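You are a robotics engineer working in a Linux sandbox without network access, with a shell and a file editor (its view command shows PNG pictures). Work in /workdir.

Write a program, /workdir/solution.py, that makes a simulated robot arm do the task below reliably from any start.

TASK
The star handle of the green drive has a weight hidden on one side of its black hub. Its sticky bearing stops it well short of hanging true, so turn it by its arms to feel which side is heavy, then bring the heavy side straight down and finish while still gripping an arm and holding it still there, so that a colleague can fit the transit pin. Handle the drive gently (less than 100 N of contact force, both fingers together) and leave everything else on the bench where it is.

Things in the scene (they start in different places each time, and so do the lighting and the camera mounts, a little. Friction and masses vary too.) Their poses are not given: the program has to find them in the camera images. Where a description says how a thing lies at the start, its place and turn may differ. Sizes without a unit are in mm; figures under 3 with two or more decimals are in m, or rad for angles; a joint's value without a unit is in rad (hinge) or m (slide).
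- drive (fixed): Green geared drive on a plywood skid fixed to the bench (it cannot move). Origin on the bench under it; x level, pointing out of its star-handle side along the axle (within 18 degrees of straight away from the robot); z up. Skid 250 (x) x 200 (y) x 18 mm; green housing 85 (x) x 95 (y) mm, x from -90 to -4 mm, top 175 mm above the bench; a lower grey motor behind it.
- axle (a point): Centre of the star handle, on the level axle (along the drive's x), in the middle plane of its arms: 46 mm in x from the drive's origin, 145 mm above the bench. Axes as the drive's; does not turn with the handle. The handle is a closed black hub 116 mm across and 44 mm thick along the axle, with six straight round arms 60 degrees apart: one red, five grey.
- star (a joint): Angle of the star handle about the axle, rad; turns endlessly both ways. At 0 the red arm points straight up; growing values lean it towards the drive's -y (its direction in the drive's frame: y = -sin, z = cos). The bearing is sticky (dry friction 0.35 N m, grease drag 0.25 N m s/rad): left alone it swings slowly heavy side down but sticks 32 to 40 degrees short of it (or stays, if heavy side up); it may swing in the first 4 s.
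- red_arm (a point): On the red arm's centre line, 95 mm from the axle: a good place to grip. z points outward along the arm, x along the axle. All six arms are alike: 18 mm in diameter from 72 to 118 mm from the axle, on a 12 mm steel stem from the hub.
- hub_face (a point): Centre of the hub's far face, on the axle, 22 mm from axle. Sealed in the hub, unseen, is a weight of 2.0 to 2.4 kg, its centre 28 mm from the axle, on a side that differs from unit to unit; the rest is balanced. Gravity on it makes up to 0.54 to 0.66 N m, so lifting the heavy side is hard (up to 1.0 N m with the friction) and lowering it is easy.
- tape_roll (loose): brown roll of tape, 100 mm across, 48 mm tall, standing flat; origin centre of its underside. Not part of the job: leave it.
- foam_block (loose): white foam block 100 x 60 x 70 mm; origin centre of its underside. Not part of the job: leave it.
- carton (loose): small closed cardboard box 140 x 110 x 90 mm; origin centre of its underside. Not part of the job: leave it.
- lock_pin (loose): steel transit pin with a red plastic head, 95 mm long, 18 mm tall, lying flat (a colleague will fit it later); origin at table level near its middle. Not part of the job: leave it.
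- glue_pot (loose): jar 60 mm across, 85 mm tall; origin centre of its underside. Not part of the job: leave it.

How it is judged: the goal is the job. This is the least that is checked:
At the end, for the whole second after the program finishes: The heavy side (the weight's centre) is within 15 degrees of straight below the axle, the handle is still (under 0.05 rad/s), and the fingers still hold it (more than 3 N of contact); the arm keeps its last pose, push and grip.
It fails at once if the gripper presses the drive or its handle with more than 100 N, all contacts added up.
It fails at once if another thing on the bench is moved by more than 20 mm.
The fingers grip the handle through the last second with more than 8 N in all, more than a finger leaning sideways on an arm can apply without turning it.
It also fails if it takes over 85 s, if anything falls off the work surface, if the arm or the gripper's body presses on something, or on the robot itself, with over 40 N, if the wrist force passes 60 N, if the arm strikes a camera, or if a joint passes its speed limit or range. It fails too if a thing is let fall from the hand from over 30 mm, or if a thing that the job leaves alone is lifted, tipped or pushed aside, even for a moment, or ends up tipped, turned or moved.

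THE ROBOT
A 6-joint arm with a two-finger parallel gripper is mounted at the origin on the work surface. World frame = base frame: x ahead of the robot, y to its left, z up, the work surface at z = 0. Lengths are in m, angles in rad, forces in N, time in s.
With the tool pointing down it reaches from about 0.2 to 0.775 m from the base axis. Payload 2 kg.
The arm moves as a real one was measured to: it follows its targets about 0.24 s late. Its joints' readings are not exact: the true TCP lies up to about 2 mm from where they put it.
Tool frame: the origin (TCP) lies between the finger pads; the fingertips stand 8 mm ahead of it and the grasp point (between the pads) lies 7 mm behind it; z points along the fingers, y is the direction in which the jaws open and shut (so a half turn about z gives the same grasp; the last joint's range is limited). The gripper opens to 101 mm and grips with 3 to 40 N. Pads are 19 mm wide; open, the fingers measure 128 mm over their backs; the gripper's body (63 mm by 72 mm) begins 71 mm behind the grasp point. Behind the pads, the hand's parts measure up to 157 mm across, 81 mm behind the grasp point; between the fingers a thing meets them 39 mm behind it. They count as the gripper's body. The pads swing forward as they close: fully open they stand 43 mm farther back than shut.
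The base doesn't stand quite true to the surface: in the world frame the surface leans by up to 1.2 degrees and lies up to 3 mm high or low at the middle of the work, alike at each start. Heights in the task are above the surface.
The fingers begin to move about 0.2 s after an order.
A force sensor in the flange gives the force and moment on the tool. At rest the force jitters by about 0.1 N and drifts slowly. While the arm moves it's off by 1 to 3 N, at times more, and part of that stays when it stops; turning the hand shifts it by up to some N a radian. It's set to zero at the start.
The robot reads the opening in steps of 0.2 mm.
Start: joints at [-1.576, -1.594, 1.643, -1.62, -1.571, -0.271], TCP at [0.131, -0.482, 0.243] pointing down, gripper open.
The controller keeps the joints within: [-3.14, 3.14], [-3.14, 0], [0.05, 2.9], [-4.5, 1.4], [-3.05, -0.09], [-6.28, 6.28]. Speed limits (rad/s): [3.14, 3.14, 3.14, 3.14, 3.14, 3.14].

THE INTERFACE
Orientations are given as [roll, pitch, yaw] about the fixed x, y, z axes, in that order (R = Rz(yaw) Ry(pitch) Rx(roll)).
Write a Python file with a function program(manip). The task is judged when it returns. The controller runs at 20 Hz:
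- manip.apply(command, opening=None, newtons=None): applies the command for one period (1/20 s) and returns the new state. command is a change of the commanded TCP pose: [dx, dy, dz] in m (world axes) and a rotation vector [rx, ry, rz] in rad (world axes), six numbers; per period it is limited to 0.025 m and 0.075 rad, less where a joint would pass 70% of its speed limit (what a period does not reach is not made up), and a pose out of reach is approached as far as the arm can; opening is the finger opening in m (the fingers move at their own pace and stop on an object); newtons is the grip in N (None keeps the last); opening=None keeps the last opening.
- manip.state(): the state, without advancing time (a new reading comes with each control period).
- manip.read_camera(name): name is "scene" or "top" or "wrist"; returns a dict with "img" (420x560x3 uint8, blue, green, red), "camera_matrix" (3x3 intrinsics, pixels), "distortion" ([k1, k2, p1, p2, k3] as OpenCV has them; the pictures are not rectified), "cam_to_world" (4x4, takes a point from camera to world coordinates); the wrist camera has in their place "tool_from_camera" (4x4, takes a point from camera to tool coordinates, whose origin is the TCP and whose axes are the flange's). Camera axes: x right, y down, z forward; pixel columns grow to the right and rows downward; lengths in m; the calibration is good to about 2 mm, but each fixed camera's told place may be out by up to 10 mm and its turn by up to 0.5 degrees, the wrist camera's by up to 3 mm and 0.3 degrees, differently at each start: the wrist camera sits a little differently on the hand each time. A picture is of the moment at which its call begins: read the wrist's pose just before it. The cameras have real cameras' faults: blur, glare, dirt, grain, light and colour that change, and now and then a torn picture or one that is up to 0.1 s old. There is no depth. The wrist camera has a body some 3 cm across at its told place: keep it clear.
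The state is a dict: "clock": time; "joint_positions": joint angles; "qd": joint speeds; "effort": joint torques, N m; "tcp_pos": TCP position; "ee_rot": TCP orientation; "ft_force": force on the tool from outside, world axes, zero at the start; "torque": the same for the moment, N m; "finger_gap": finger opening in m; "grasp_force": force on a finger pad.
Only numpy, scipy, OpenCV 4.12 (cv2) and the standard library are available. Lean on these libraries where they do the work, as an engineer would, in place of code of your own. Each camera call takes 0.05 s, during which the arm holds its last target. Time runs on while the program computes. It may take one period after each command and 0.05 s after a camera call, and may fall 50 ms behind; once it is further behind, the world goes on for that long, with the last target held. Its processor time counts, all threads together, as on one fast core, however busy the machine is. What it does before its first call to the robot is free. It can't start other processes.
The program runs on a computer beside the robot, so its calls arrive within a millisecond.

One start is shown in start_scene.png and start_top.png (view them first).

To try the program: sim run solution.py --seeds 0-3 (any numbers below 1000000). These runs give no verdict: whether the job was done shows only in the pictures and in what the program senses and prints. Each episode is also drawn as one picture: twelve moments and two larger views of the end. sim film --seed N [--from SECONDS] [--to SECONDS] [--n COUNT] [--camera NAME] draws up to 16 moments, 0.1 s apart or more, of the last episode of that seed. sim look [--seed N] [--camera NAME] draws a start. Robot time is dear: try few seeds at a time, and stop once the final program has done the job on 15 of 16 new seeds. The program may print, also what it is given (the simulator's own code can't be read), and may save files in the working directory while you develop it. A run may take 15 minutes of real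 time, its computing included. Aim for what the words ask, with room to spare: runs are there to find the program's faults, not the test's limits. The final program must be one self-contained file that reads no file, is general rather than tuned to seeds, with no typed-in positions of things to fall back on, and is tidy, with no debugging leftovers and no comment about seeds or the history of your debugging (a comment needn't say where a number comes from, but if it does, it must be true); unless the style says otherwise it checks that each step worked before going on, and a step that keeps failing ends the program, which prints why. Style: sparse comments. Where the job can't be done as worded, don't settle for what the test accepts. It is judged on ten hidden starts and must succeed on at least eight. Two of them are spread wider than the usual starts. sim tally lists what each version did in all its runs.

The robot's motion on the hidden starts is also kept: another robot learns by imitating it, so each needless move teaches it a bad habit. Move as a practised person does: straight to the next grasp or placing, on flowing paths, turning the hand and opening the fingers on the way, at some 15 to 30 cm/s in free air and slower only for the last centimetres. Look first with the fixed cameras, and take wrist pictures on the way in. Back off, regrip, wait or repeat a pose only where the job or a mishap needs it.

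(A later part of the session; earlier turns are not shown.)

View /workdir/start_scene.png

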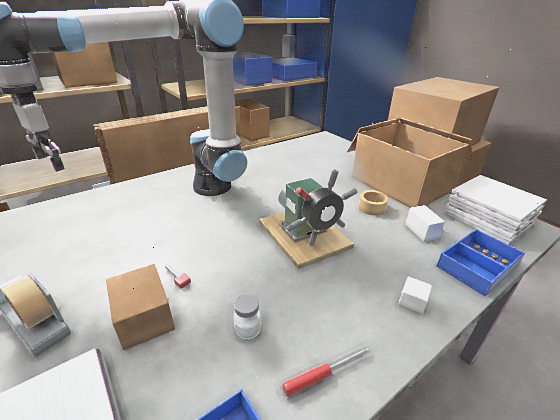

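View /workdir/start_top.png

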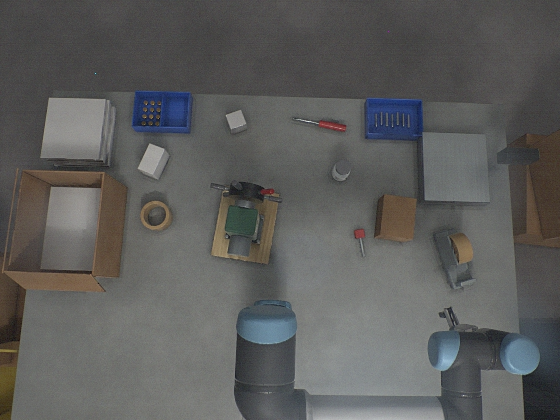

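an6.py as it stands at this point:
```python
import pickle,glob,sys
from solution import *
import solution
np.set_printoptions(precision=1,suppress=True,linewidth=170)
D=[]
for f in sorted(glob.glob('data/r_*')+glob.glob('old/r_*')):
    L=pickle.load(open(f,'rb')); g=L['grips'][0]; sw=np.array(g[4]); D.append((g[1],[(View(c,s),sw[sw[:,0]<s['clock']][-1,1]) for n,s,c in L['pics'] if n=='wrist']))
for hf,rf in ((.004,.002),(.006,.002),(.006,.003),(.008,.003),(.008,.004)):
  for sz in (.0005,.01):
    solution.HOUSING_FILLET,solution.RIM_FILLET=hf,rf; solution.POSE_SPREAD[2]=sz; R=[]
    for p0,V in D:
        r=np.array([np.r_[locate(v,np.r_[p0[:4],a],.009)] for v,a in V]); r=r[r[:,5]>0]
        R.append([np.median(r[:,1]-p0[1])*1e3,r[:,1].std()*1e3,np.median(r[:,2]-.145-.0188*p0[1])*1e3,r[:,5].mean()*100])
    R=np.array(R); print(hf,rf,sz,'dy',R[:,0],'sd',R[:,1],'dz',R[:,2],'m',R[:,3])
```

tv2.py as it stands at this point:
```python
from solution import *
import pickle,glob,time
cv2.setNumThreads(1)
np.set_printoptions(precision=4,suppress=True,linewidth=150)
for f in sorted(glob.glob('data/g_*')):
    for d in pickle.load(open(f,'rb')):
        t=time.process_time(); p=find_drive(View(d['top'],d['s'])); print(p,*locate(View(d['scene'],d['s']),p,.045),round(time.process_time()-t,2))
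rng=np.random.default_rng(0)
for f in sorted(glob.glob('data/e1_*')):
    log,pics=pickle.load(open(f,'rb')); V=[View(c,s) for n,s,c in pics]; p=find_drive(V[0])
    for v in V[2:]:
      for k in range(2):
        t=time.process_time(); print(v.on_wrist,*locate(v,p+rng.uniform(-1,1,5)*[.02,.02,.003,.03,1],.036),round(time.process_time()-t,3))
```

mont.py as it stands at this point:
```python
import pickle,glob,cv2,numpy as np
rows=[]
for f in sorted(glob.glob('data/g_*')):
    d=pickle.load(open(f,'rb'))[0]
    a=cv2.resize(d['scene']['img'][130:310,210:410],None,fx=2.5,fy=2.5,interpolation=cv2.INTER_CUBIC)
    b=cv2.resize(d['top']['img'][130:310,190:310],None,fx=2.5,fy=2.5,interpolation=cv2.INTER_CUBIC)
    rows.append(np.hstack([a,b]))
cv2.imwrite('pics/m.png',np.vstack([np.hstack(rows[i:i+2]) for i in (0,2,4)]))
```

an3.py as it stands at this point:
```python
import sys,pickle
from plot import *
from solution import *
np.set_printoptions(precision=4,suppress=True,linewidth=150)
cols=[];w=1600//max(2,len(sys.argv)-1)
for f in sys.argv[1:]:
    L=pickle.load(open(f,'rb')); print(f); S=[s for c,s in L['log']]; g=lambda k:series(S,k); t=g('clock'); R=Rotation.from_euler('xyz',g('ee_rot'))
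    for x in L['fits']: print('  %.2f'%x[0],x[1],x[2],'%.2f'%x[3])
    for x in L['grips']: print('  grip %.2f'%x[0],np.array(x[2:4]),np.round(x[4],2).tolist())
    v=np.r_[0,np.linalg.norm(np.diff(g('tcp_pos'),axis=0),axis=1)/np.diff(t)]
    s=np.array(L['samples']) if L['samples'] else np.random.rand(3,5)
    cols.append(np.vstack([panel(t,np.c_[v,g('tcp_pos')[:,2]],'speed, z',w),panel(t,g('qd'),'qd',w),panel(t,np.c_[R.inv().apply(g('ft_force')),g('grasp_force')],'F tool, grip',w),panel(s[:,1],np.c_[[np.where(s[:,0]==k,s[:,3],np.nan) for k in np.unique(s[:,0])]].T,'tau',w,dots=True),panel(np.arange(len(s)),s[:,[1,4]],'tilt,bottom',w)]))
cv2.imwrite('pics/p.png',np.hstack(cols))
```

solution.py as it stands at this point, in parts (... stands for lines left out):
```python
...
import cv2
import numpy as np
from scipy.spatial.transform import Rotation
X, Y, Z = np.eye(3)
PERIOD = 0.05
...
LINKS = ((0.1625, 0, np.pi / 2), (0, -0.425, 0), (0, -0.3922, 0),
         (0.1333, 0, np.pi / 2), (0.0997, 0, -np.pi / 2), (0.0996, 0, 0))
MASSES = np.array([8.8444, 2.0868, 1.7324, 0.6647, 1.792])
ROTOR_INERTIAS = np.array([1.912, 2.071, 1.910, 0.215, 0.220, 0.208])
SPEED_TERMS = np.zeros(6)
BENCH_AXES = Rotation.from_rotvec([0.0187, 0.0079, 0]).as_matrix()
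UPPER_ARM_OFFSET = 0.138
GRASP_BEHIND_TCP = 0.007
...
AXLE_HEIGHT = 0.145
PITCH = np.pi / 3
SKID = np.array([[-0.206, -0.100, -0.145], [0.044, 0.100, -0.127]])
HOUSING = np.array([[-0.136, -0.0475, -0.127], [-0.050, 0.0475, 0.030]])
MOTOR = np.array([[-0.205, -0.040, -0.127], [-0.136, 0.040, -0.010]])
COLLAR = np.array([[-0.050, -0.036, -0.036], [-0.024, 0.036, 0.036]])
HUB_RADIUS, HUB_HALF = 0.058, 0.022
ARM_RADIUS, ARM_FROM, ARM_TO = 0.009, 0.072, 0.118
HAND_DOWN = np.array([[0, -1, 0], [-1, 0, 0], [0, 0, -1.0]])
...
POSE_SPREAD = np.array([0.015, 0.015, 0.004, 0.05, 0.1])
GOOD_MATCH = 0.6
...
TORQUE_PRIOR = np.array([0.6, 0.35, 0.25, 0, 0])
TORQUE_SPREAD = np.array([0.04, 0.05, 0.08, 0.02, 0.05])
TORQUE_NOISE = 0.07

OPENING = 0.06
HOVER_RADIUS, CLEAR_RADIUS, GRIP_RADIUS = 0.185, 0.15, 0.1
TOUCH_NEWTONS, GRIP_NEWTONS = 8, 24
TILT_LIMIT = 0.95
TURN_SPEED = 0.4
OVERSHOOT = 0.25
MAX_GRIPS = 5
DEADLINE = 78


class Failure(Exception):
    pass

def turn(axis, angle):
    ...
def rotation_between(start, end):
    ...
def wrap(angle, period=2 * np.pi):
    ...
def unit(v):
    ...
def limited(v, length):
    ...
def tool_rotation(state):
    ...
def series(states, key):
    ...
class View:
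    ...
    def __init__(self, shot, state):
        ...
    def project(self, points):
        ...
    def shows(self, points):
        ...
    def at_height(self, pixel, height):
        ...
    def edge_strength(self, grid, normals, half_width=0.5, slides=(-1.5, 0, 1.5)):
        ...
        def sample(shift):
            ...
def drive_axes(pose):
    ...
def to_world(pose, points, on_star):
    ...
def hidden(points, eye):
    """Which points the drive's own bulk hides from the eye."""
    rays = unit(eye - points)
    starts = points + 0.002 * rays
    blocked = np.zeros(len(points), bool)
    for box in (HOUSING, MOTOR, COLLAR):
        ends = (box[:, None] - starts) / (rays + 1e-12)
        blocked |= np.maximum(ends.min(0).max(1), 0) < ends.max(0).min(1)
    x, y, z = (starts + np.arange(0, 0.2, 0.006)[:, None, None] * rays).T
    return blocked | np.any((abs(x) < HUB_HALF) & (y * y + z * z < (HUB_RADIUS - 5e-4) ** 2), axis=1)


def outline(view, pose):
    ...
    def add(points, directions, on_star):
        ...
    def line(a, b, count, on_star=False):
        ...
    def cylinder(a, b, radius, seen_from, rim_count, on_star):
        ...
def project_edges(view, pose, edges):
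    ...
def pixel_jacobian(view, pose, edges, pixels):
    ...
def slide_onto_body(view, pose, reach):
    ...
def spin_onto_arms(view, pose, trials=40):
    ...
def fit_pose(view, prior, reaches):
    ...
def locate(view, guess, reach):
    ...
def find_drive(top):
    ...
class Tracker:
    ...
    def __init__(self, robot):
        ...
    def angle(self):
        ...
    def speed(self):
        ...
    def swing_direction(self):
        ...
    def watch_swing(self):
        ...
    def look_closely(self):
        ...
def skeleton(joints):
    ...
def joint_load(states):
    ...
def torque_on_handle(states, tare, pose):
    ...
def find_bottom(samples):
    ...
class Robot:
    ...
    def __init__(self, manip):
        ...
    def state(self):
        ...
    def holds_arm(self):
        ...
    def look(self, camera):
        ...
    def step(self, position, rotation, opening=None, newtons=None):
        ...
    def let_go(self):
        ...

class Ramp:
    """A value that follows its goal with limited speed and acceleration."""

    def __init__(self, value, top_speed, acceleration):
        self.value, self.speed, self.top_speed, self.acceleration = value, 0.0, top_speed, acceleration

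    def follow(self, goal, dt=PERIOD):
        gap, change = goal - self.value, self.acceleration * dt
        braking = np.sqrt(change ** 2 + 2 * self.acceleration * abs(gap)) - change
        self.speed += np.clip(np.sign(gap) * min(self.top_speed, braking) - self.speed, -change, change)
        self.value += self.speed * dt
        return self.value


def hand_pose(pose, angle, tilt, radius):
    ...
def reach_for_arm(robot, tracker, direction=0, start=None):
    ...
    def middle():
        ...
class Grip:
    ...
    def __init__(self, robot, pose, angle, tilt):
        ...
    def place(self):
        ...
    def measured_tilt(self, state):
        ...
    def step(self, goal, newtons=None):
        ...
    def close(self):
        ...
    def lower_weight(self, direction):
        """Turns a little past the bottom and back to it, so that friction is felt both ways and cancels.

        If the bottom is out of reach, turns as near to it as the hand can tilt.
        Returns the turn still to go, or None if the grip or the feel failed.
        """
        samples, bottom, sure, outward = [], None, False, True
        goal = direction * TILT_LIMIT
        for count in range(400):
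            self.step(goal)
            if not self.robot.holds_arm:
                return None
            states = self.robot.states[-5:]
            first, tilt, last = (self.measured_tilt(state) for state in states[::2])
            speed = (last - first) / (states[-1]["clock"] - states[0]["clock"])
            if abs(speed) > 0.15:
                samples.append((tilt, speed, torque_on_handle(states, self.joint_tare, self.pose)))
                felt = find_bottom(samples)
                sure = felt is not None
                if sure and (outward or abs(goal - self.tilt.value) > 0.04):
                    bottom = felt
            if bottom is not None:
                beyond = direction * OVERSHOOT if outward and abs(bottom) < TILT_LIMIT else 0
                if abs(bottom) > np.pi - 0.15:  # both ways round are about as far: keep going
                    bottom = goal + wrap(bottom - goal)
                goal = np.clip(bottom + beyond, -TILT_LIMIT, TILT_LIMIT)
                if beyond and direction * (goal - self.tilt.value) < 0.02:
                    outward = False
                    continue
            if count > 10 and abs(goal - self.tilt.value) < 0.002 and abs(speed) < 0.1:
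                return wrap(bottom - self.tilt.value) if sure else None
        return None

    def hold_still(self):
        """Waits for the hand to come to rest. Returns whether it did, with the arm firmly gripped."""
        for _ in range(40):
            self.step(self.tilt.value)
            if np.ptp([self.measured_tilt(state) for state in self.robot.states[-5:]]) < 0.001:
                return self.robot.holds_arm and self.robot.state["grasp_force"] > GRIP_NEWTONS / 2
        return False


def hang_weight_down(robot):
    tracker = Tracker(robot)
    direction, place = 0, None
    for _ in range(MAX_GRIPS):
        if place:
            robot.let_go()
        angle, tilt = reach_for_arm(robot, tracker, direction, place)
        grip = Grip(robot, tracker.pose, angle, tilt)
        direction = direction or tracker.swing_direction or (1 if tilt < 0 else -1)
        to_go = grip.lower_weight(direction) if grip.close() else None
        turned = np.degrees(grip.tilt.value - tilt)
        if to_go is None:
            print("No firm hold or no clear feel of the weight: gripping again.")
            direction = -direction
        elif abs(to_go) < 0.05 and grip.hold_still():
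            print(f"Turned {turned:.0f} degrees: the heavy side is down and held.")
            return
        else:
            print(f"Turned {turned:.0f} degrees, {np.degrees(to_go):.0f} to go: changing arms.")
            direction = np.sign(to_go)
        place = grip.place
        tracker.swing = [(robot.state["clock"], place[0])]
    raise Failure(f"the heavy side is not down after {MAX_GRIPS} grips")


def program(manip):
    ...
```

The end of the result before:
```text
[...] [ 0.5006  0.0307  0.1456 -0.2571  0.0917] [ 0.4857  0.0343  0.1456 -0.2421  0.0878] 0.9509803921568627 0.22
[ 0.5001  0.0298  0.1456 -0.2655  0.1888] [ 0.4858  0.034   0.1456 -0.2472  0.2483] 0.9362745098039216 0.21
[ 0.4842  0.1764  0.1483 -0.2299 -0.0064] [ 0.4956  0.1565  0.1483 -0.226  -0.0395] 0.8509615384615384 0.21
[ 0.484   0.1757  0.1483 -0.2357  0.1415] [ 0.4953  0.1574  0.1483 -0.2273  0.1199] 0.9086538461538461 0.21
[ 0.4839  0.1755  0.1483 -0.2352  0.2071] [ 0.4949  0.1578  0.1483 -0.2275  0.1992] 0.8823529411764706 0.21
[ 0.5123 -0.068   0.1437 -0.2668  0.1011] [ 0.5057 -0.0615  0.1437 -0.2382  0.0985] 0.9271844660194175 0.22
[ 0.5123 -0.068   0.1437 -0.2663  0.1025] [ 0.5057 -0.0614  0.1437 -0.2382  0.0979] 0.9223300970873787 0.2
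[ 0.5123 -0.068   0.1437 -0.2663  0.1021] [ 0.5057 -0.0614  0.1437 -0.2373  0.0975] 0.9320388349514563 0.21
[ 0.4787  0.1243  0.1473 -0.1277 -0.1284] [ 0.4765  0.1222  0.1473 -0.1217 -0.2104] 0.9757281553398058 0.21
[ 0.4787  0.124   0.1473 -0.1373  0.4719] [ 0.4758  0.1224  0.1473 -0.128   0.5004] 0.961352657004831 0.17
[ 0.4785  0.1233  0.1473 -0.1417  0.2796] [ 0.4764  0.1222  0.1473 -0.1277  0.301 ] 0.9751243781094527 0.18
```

```bash
cd /workdir; sed -i 's/(abs(x) < HUB_HALF) & (y \* y + z \* z < (HUB_RADIUS - 5e-4) \*\* 2)/(abs(x) < HUB_HALF - 0.001) \& (y * y + z * z < (HUB_RADIUS - 0.001) ** 2)/; s/RIM_FILLET = 0.006, 0.002/RIM_FILLET = 0.006, 0.003/' solution.py; python3 an6.py | sed -n 3,6p
cat > an7.py <<'E'
import pickle,glob,sys
from solution import *
np.set_printoptions(precision=4,suppress=True,linewidth=170)
def draw(v,pose,size=400):
    p,_,o=outline(v,pose); px=v.project(to_world(pose,p,o)); c=(px.min(0)+px.max(0))/2; s=size/(np.ptp(px,axis=0).max()*1.15)
    M=np.array([[s,0,size/2-s*c[0]],[0,s,size/2-s*c[1]]]); im=cv2.warpAffine(v.image,M,(size,size),flags=cv2.INTER_CUBIC).clip(0,255).astype(np.uint8)
    for q,k in zip(px*s+M[:,2],o): cv2.circle(im,tuple(np.round(q).astype(int).tolist()),1,(0,255,255) if k else (255,0,255),-1)
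    return im
ims=[]
for f in sys.argv[1:]:
    L=pickle.load(open(f,'rb')); g=L['grips'][0]; sw=np.array(g[4]); print(f); row=[]
    for n,s,c in L['pics']:
        if n=='wrist':
            v=View(c,s); a=sw[sw[:,0]<s['clock']][-1,1]; p,m=locate(v,np.r_[g[1][:4],a],.009); print(round(s['clock'],2),p,round(a,3),round(m,2))
            if m: row.append(draw(v,p))
    ims+=row[:6]
cv2.imwrite('pics/m.png',np.vstack([np.hstack(ims[i:i+4]) for i in range(0,len(ims)-3,4)]))
E
python3 an7.py data/r_478* data/r_539*
```

View /workdir/pics/m.png

```text
0.006 0.002 0.0005 dy [-1.1 -1.7 -1.6  0.5  0.6 -0.2] sd [1.2 2.3 1.  3.1 1.2 0.1] dz [-0. -0. -0. -0. -0. -0.] m [80.  76.1 79.3 79.1 78.4 80.8]
0.006 0.002 0.01 dy [-1.6 -0.7 -2.2  1.5  0.2  0.1] sd [1.2 2.  1.2 1.7 1.5 0.3] dz [-2.4 -2.9 -4.3 -2.3 -2.9 -3.8] m [80.7 78.1 81.7 77.6 81.5 84.2]
0.006 0.003 0.0005 dy [-1.2 -1.8 -1.7  0.4  0.5 -0.3] sd [1.1 2.  1.  3.2 1.1 0.2] dz [-0. -0. -0. -0. -0. -0.] m [81.2 77.2 81.1 79.5 79.9 80.8]
0.006 0.003 0.01 dy [-1.6 -0.6 -2.1  1.5 -0.  -0. ] sd [0.9 1.7 1.1 1.7 1.3 0.3] dz [-2.  -2.5 -3.8 -2.  -2.2 -3.6] m [80.8 78.9 82.2 79.9 81.2 84.6]
data/r_478_123.pkl
2.77 [ 0.48    0.1252  0.1474 -0.132  -0.9457] -0.955 0.92
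2.92 [ 0.4797  0.1257  0.1474 -0.1279 -0.9348] -0.955 0.87
3.23 [ 0.4791  0.1254  0.1474 -0.1304 -0.9441] -0.958 0.81
3.38 [ 0.4786  0.1243  0.1474 -0.1311 -0.9515] -0.958 0.81
3.67 [ 0.4787  0.1253  0.1474 -0.1323 -0.958 ] -0.959 0.74
3.83 [ 0.4792  0.1291  0.1474 -0.1308 -0.9481] -0.959 0.69
4.12 [ 0.4793  0.13    0.1474 -0.1301 -0.9389] -0.946 0.56
data/r_539_-129.pkl
2.17 [ 0.5393 -0.12    0.1427  0.0585 -1.0925] -1.08 0.81
2.47 [ 0.5406 -0.1199  0.1427  0.0565 -1.1512] -1.136 0.75
2.62 [ 0.5399 -0.1217  0.1427  0.0544 -1.1398] -1.136 0.82
2.92 [ 0.5413 -0.1295  0.1427  0.051  -1.1739] -1.162 0.71
3.07 [ 0.5386 -0.123   0.1427  0.05   -1.1595] -1.162 0.83
3.37 [ 0.5382 -0.1226  0.1427  0.0485 -1.164 ] -1.171 0.85
```

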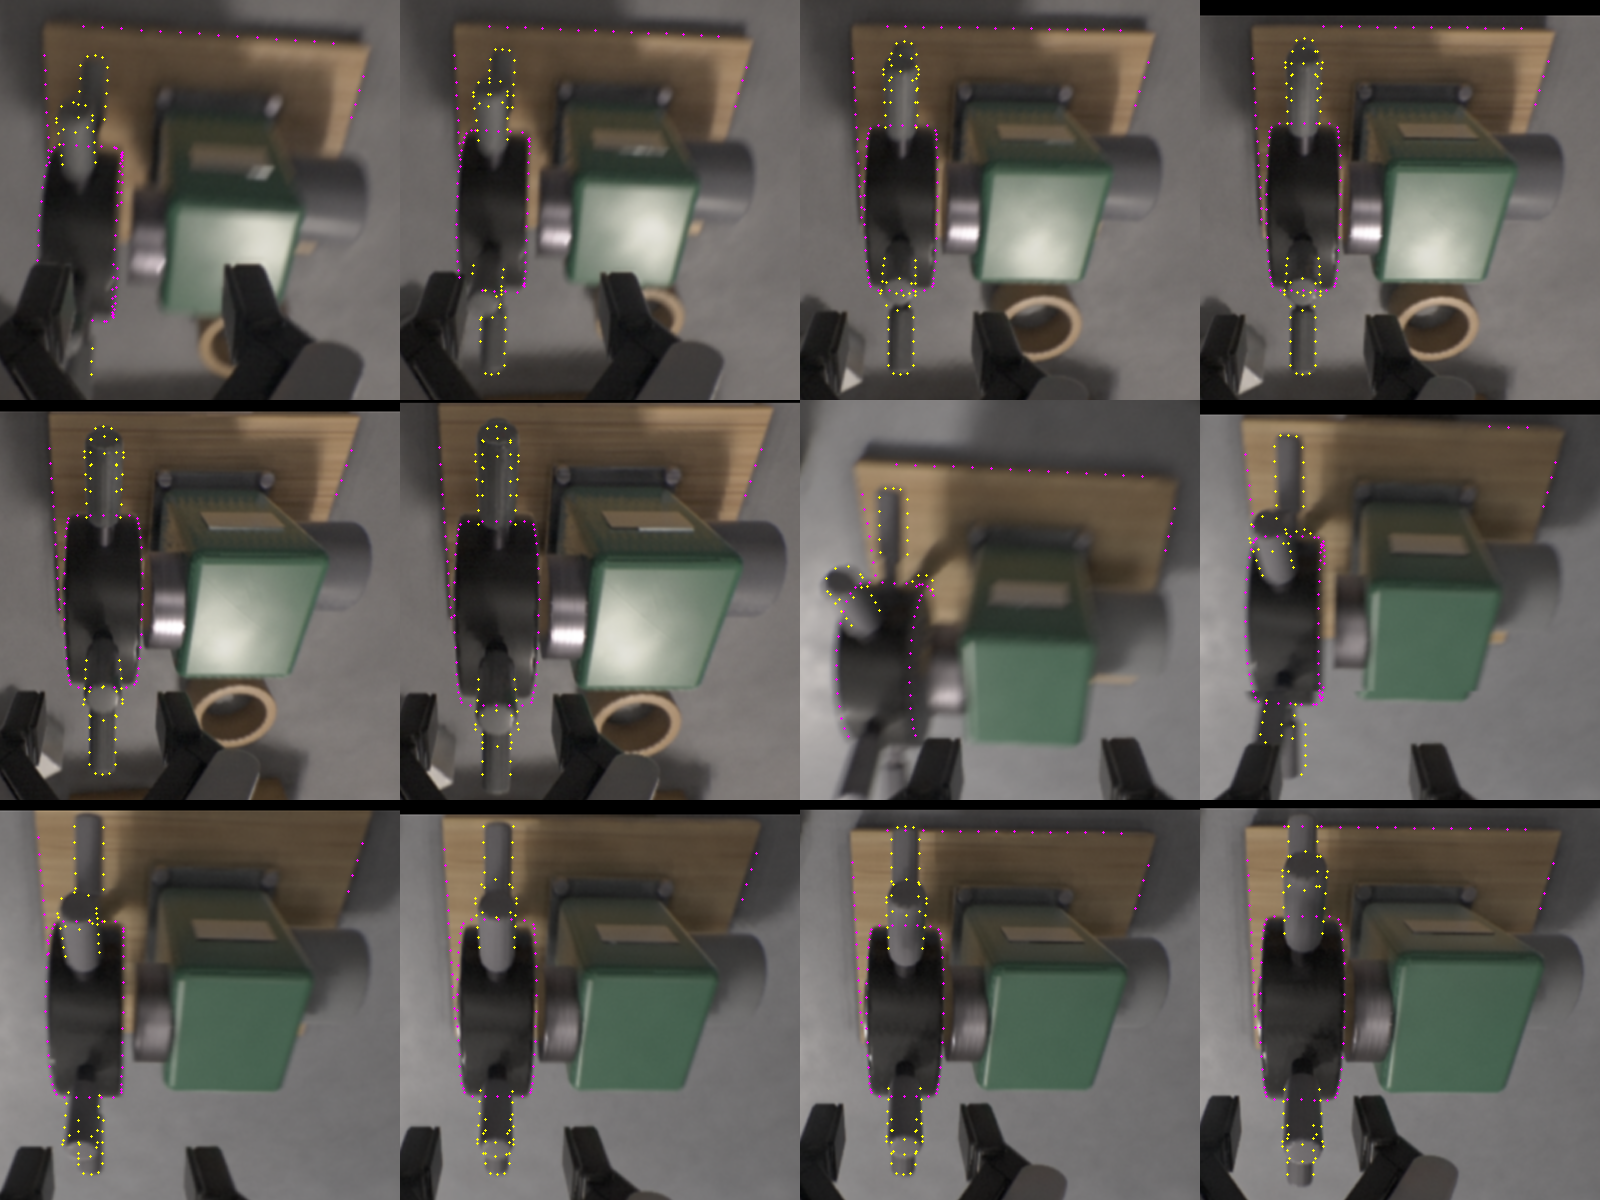

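```bash
cd /workdir; python3 - <<'E'
s=open('solution.py').read()
a="        ends = (box[:, None] - starts) / (rays + 1e-12)\n"
assert a in s
s=s.replace(a,"        core = box + [[0.002], [-0.002]]\n        ends = (core[:, None] - starts) / (rays + 1e-12)\n")
open('solution.py','w').write(s)
E
python3 an6.py; python3 an7.py data/r_478* data/r_539*;  python3 tv2.py | head -18
```

```text
0.004 0.002 0.0005 dy [-1.  -2.4 -1.  -0.   2.1 -0.1] sd [1.2 2.2 1.2 3.3 0.9 0.3] dz [-0. -0. -0. -0. -0. -0.] m [77.4 73.7 76.1 77.4 75.7 76.6]
0.004 0.002 0.01 dy [-1.8 -0.5 -2.   1.5  0.6  0. ] sd [1.2 1.4 1.4 1.7 1.5 0.4] dz [-4.3 -4.3 -4.9 -4.  -4.2 -5. ] m [82.5 80.6 83.1 82.1 83.5 83.6]
0.006 0.002 0.0005 dy [-1.2 -2.3 -1.2 -0.1  1.7 -0.1] sd [1.2 0.7 1.2 3.2 1.  0.4] dz [-0. -0. -0. -0. -0. -0.] m [78.2 75.5 77.8 81.7 78.5 76.2]
0.006 0.002 0.01 dy [-1.9 -0.8 -2.   1.3  0.6  0. ] sd [1.2 0.6 1.3 1.6 1.4 0.5] dz [-3.4 -3.8 -4.  -3.  -3.  -5.1] m [82.5 83.2 83.2 82.9 84.  83.4]
0.006 0.003 0.0005 dy [-1.2 -2.2 -1.1 -0.   1.4 -0.3] sd [1.1 0.6 1.2 3.3 1.2 0.3] dz [-0. -0. -0. -0. -0. -0.] m [78.4 77.2 78.3 82.4 80.1 77.2]
0.006 0.003 0.01 dy [-1.8 -0.9 -2.   1.4  0.4 -0.1] sd [1.  0.6 1.3 1.6 1.5 0.4] dz [-3.1 -3.5 -3.7 -2.9 -3.1 -4.7] m [83.2 83.5 83.2 82.9 83.2 84.8]
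0.008 0.003 0.0005 dy [-1.3 -2.  -1.4  0.3  0.9 -0.3] sd [1.1 1.8 1.2 3.1 1.3 0.3] dz [-0. -0. -0. -0. -0. -0.] m [81.3 77.8 81.4 81.8 81.1 79.9]
0.008 0.003 0.01 dy [-1.8 -0.8 -1.9  1.3  0.4 -0.2] sd [1.1 1.4 1.5 1.6 1.5 0.4] dz [-2.4 -2.4 -3.8 -2.4 -1.9 -3.6] m [81.8 80.8 81.6 82.5 82.2 84.5]
0.008 0.004 0.0005 dy [-1.1 -2.2 -0.8  0.2  0.9 -0.4] sd [0.7 0.4 1.2 3.1 1.3 0.4] dz [-0. -0. -0. -0. -0. -0.] m [83.4 82.1 79.9 82.3 82.3 80.4]
0.008 0.004 0.01 dy [-1.7 -1.2 -1.8  1.2  0.5  0.1] sd [0.8 0.6 1.4 1.6 1.4 0.5] dz [-2.3 -2.4 -3.2 -2.1 -1.8 -3.6] m [85.1 82.6 81.5 83.  81.9 84.4]
data/r_478_123.pkl
2.77 [ 0.4803  0.1251  0.1474 -0.1344 -0.9467] -0.955 0.9
2.92 [ 0.4799  0.1256  0.1474 -0.1287 -0.9352] -0.955 0.85
3.23 [ 0.4791  0.1249  0.1474 -0.1303 -0.9484] -0.958 0.78
3.38 [ 0.4787  0.124   0.1474 -0.1314 -0.9534] -0.958 0.78
3.67 [ 0.4785  0.1242  0.1473 -0.1318 -0.9522] -0.959 0.77
3.83 [ 0.4788  0.1258  0.1474 -0.1313 -0.9645] -0.959 0.66
4.12 [ 0.4788  0.1253  0.1473 -0.1327 -0.9525] -0.946 0.66
data/r_539_-129.pkl
2.17 [ 0.5398 -0.1205  0.1427  0.0544 -1.0933] -1.08 0.85
2.47 [ 0.5417 -0.1201  0.1427  0.0451 -1.1499] -1.136 0.81
2.62 [ 0.5401 -0.1223  0.1427  0.0568 -1.1444] -1.136 0.85
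2.92 [ 0.5413 -0.1301  0.1427  0.0512 -1.1788] -1.162 0.72
3.07 [ 0.5387 -0.1233  0.1427  0.0504 -1.1633] -1.162 0.86
3.37 [ 0.5383 -0.123   0.1426  0.0481 -1.1676] -1.171 0.86
[ 0.5401 -0.1302  0.1425  0.0575  0.2477] [ 0.5399 -0.1244  0.1425  0.0607  0.2502] 0.9047619047619048 0.24
[ 0.54   -0.1297  0.1426  0.0586 -0.1041] [ 0.5399 -0.1245  0.1425  0.0642 -0.0964] 0.9205607476635514 0.2
[ 0.5399 -0.1308  0.1425  0.0525 -0.5244] [ 0.5396 -0.1249  0.1425  0.0618 -0.4927] 0.9248826291079812 0.18
[ 0.4561 -0.1482  0.1422 -0.2944 -0.4123] [ 0.43   -0.1423  0.1422 -0.2948 -0.4124] 0.9634703196347032 0.18
[ 0.4562 -0.1482  0.1422 -0.2938 -0.3834] [ 0.4294 -0.1423  0.1422 -0.2971 -0.3828] 0.9497716894977168 0.18
[ 0.4561 -0.1483  0.1422 -0.2951 -0.3757] [ 0.4295 -0.1419  0.1422 -0.3043 -0.3667] 0.958904109589041 0.18
[ 0.5016  0.0339  0.1456 -0.2248 -0.0075] [ 0.486   0.0342  0.1456 -0.2335 -0.1702] 0.9400921658986175 0.17
[ 0.5006  0.0305  0.1456 -0.2574  0.0916] [ 0.4857  0.0342  0.1456 -0.2425  0.0881] 0.9342723004694836 0.17
[ 0.5003  0.03    0.1456 -0.2645  0.191 ] [ 0.4859  0.0339  0.1456 -0.2463  0.2484] 0.92018779342723 0.17
[ 0.484   0.1755  0.1483 -0.2307 -0.0139] [ 0.4958  0.1564  0.1483 -0.2295 -0.0403] 0.8465116279069768 0.21
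[ 0.4839  0.1754  0.1483 -0.2335  0.1392] [ 0.4954  0.1573  0.1483 -0.2273  0.1205] 0.9120370370370371 0.18
[ 0.4839  0.1753  0.1483 -0.2333  0.2032] [ 0.4952  0.1577  0.1483 -0.2271  0.199 ] 0.8815165876777251 0.18
[ 0.5123 -0.0678  0.1437 -0.2671  0.1025] [ 0.506  -0.0614  0.1437 -0.2387  0.0992] 0.9485981308411215 0.23
[ 0.5124 -0.0678  0.1437 -0.2671  0.1047] [ 0.5059 -0.0614  0.1437 -0.2394  0.0998] 0.9345794392523364 0.21
[ 0.5125 -0.0678  0.1437 -0.2671  0.1062] [ 0.5059 -0.0614  0.1437 -0.2388  0.0987] 0.9439252336448598 0.2
[ 0.4785  0.1237  0.1473 -0.1319 -0.128 ] [ 0.4767  0.1219  0.1473 -0.1237 -0.2095] 0.9719626168224299 0.23
[ 0.4788  0.1237  0.1473 -0.1353  0.4733] [ 0.4759  0.1222  0.1473 -0.1266  0.4999] 0.9627906976744186 0.24
[ 0.4784  0.1231  0.1473 -0.142   0.2772] [ 0.4766  0.1221  0.1473 -0.1293  0.3032] 0.9521531100478469 0.19
```

```bash
cd /workdir; python3 - <<'E'
s=open('solution.py').read()
def rep(a,b):
    global s
    assert s.count(a)==1,a
    s=s.replace(a,b)
rep("RIM_FILLET = 0.006, 0.003","RIM_FILLET = 0.008, 0.004")
rep("0.015, 0.0005,","0.015, 0.001,")
rep("OVERSHOOT = 0.25\n","OVERSHOOT = 0.28\nNEAR_ENOUGH = np.radians(4)\n")
a=s.index("        samples, bottom, sure, outward"); b=s.index("    def hold_still")
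s=s[:a]+'''        samples, bottom, outward = [], None, True
        goal = direction * TILT_LIMIT
        for count in range(400):
            self.step(goal)
            if not self.robot.holds_arm:
                return None
            states = self.robot.states[-5:]
            first, tilt, last = (self.measured_tilt(state) for state in states[::2])
            speed = (last - first) / (states[-1]["clock"] - states[0]["clock"])
            if abs(speed) > 0.15:
                samples.append((tilt, speed, power_to_handle(states) / speed))
                bottom = find_bottom(samples)
            # With the bottom about as far one way as the other, the goal stays as it is.
            if bottom is not None and abs(bottom) < np.pi - 0.15:
                if outward and abs(bottom) < TILT_LIMIT:
                    goal = np.clip(bottom + direction * OVERSHOOT, -TILT_LIMIT, TILT_LIMIT)
                    outward = direction * (goal - self.tilt.value) > 0.02
                elif -0.015 < direction * (bottom - self.tilt.stopping_point) < 0.9 * NEAR_ENOUGH:
                    goal = self.tilt.value
                else:
                    goal = np.clip(bottom, -TILT_LIMIT, TILT_LIMIT)
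            stopped = abs(self.tilt.speed) < 0.02 and abs(speed) < 0.1
            if count > 10 and stopped and abs(goal - self.tilt.value) < 0.002:
                return None if bottom is None else wrap(bottom - self.tilt.value)
        return None

'''+s[b:]
rep("    def follow(self","""    @property
    def stopping_point(self):
        return self.value + self.speed * abs(self.speed) / (2 * self.acceleration)

    def follow(self""")
rep("abs(to_go) < 0.05","abs(to_go) < NEAR_ENOUGH")
open('solution.py','w').write(s)
d=open('dev_tail.py').read()
a=d.index("        if TRUTH:"); b=d.index("    finally:")
d=d[:a]+'''        if TRUTH:
            r=g.robot; pos=0.; sw=L['grips'][-1][4]; sg=np.sign(a-L['grips'][-1][2]); rests=[]; todo=[sg,-sg]; place=g.place
            if abs(sw[-1][1]-sw[0][1])>.035: rests=[L['grips'][-1][2]-a]; todo=[sg]
            for k in todo:
              while True:
                r.let_go(); an,ti_=reach_for_arm(r,tr,k,place,0.); g=Grip(r,tr.pose,an,ti_); L['grips'].pop(); g.close()
                goal=np.clip(ti_+k*.85-pos,-.95,.95)
                while abs(g.tilt.value-goal)>.002: g.step(goal)
                g.hold_still(); place=g.place; tr.swing=[(r.state['clock'],place[0])]; r.let_go()
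                for i in range(60):
                    r.step(r.position,r.rotation)
                    if i%6==5: tr.watch_swing()
                done=abs(goal)<.95 or abs(tr.angle-place[0])>.08; pos+=tr.angle-an
                if done: break
              rests.append(pos)
            print('rests',np.degrees(rests).round(1),'ERROR %.1f deg'%np.degrees(np.mean(rests)))
'''+d[b:]
open('dev_tail.py','w').write(d)
t=open('an3.py').read().replace("S=[s for c,s in L['log']]","S=[s for c,s in L['log'] if s['clock']<L.get('end',99)+1]")
open('an3.py','w').write(t)
E
mv data/r_* old; cat solution.py dev_tail.py > dev.py; sim run dev.py --seeds 10-13; python3 an3.py data/r_*
```

View /workdir/pics/p.png

```text
seed 10: ran (22.67 s, 0.07 s of it while the program computed)
  peaks (forces smoothed over 0.04 s; joint_speed as a share of its limit): {'wrist_N': 16.05, 'joint_speed': 0.41}
  printed:
    Turned 39 degrees: the heavy side is down and held.
    end 9.7 s; star-hand 1.5 deg, turned since rest 40.4, drift -0.06
    rests [-40.4  34.6] ERROR -2.9 deg
    data/r_457_39.pkl
seed 11: ran (21.62 s, 0.07 s of it while the program computed)
  peaks (forces smoothed over 0.04 s; joint_speed as a share of its limit): {'wrist_N': 19.63, 'joint_speed': 0.42}
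  printed:
    Turned 41 degrees: the heavy side is down and held.
    end 9.3 s; star-hand 0.3 deg, turned since rest 41.0, drift 0.05
    rests [-41.   37.5] ERROR -1.7 deg
    data/r_543_-24.pkl
seed 12: ran (20.0 s, 0.1 s of it while the program computed)
  peaks (forces smoothed over 0.04 s; joint_speed as a share of its limit): {'wrist_N': 16.94, 'joint_speed': 0.28}
  printed:
    Turned -33 degrees: the heavy side is down and held.
    end 9.8 s; star-hand -0.2 deg, turned since rest -32.9, drift 0.02
    rests [ 32.9 -34.9] ERROR -1.0 deg
    data/r_486_149.pkl
seed 13: ran (20.57 s, 0.07 s of it while the program computed)
  peaks (forces smoothed over 0.04 s; joint_speed as a share of its limit): {'wrist_N': 16.19, 'joint_speed': 0.42}
  printed:
    Turned 36 degrees: the heavy side is down and held.
    end 9.7 s; star-hand 1.2 deg, turned since rest 37.5, drift -0.12
    rests [-37.5  31.7] ERROR -2.9 deg
    data/r_517_121.pkl
seed 10 drawn, picture: /workdir/pics/film_20_10.png
seed 11 drawn, picture: /workdir/pics/film_20_11.png
seed 12 drawn, picture: /workdir/pics/film_20_12.png
seed 13 drawn, picture: /workdir/pics/film_20_13.png
4 run
data/r_457_39.pkl
  0.05 False [ 0.458   0.0392  0.1458 -0.1539 -0.0884] 0.94
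  0.00 False [ 0.4567  0.0485  0.1458 -0.1522 -0.145 ] 0.94
  2.42 True [ 0.4633  0.0409  0.1458 -0.153   0.9587] 0.00
  2.57 True [ 0.4618  0.0417  0.1458 -0.149   0.9783] 0.80
  2.87 True [ 0.4611  0.0413  0.1457 -0.151   0.9872] 0.88
  3.02 True [ 0.4609  0.0404  0.1456 -0.1523  0.9778] 0.89
  3.32 True [ 0.4607  0.0399  0.1456 -0.1533  0.9913] 0.88
  3.47 True [ 0.4607  0.0401  0.1457 -0.1534  0.999 ] 0.85
  3.77 True [ 0.4606  0.0401  0.1457 -0.1523  0.9936] 0.87
  grip 3.87 [-0.06  -0.205] [[0.0, -0.15], [0.17, -0.01], [0.52, 0.31], [0.87, 0.57], [1.22, 0.76], [1.57, 0.87], [1.92, 0.93], [2.27, 0.96], [2.72, 0.98], [3.17, 0.98], [3.62, 0.99]]
data/r_486_149.pkl
  0.05 False [ 0.4869  0.1498  0.1478 -0.2051 -0.0399] 0.95
  0.00 False [ 0.4977  0.1334  0.1478 -0.1747 -0.0153] 0.86
  2.80 True [ 0.4886  0.1455  0.1477 -0.1959 -0.3073] 0.91
  2.95 True [ 0.4887  0.1475  0.1477 -0.1941 -0.2863] 0.85
  3.25 True [ 0.4876  0.146   0.1477 -0.1937 -0.2958] 0.83
  3.40 True [ 0.4874  0.1456  0.1477 -0.196  -0.3196] 0.81
  3.70 True [ 0.4874  0.1463  0.1477 -0.1997 -0.2852] 0.76
  3.85 True [ 0.487   0.1453  0.1478 -0.1979 -0.3007] 0.85
  grip 4.25 [0.7372 0.5436] [[0.0, -0.02], [0.2, -0.12], [0.55, -0.21], [0.9, -0.26], [1.25, -0.29], [1.6, -0.3], [1.95, -0.3], [2.3, -0.3], [2.65, -0.31], [3.1, -0.31], [3.55, -0.31], [4.0, -0.31]]
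data/r_517_121.pkl
  0.05 False [ 0.5179  0.1216  0.1473 -0.1464  0.3624] 0.93
  0.00 False [ 0.506   0.115   0.1472 -0.1407  0.3408] 0.93
  2.77 True [ 0.5149  0.1243  0.1472 -0.1435  0.5336] 0.00
  2.92 True [ 0.5059  0.1151  0.1472 -0.1448  0.5487] 0.84
  3.23 True [ 0.5061  0.1164  0.1471 -0.1446  0.5363] 0.90
  3.38 True [ 0.5062  0.1168  0.1471 -0.1459  0.5336] 0.89
  3.67 True [ 0.5059  0.1153  0.1471 -0.1474  0.5268] 0.90
  3.83 True [ 0.506   0.1152  0.147  -0.1454  0.5503] 0.86
  4.12 True [ 0.5059  0.1146  0.1471 -0.1479  0.551 ] 0.79
  grip 4.22 [-0.5111 -0.4306] [[0.0, 0.34], [0.18, 0.4], [0.52, 0.47], [0.88, 0.51], [1.23, 0.52], [1.58, 0.53], [1.92, 0.53], [2.28, 0.53], [2.62, 0.53], [3.08, 0.53], [3.52, 0.54], [3.98, 0.54]]
data/r_543_-24.pkl
  0.05 False [ 0.5438 -0.0249  0.1445 -0.2784  0.2968] 0.88
  0.00 False [ 0.5492 -0.0328  0.1444 -0.2715  0.2715] 0.90
  2.42 True [ 0.5675 -0.0258  0.1445 -0.275   0.5198] 0.00
  2.58 True [ 0.5525 -0.0228  0.1445 -0.275   0.5198] 0.00
  2.88 True [ 0.5538 -0.0221  0.1444 -0.2871  0.5248] 0.89
  3.02 True [ 0.5543 -0.0206  0.1445 -0.2869  0.5278] 0.80
  3.33 True [ 0.5541 -0.0209  0.1445 -0.2851  0.539 ] 0.72
  3.48 True [ 0.5539 -0.0215  0.1445 -0.2849  0.5398] 0.78
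  3.77 True [ 0.554  -0.0221  0.1445 -0.2849  0.5507] 0.77
  3.92 True [ 0.554  -0.0223  0.1445 -0.2879  0.5487] 0.79
  grip 4.03 [-0.5221 -0.436 ] [[0.0, 0.27], [0.18, 0.33], [0.52, 0.42], [0.88, 0.47], [1.23, 0.49], [1.58, 0.51], [1.92, 0.52], [2.28, 0.52], [2.72, 0.52], [3.18, 0.52], [3.62, 0.53]]
```

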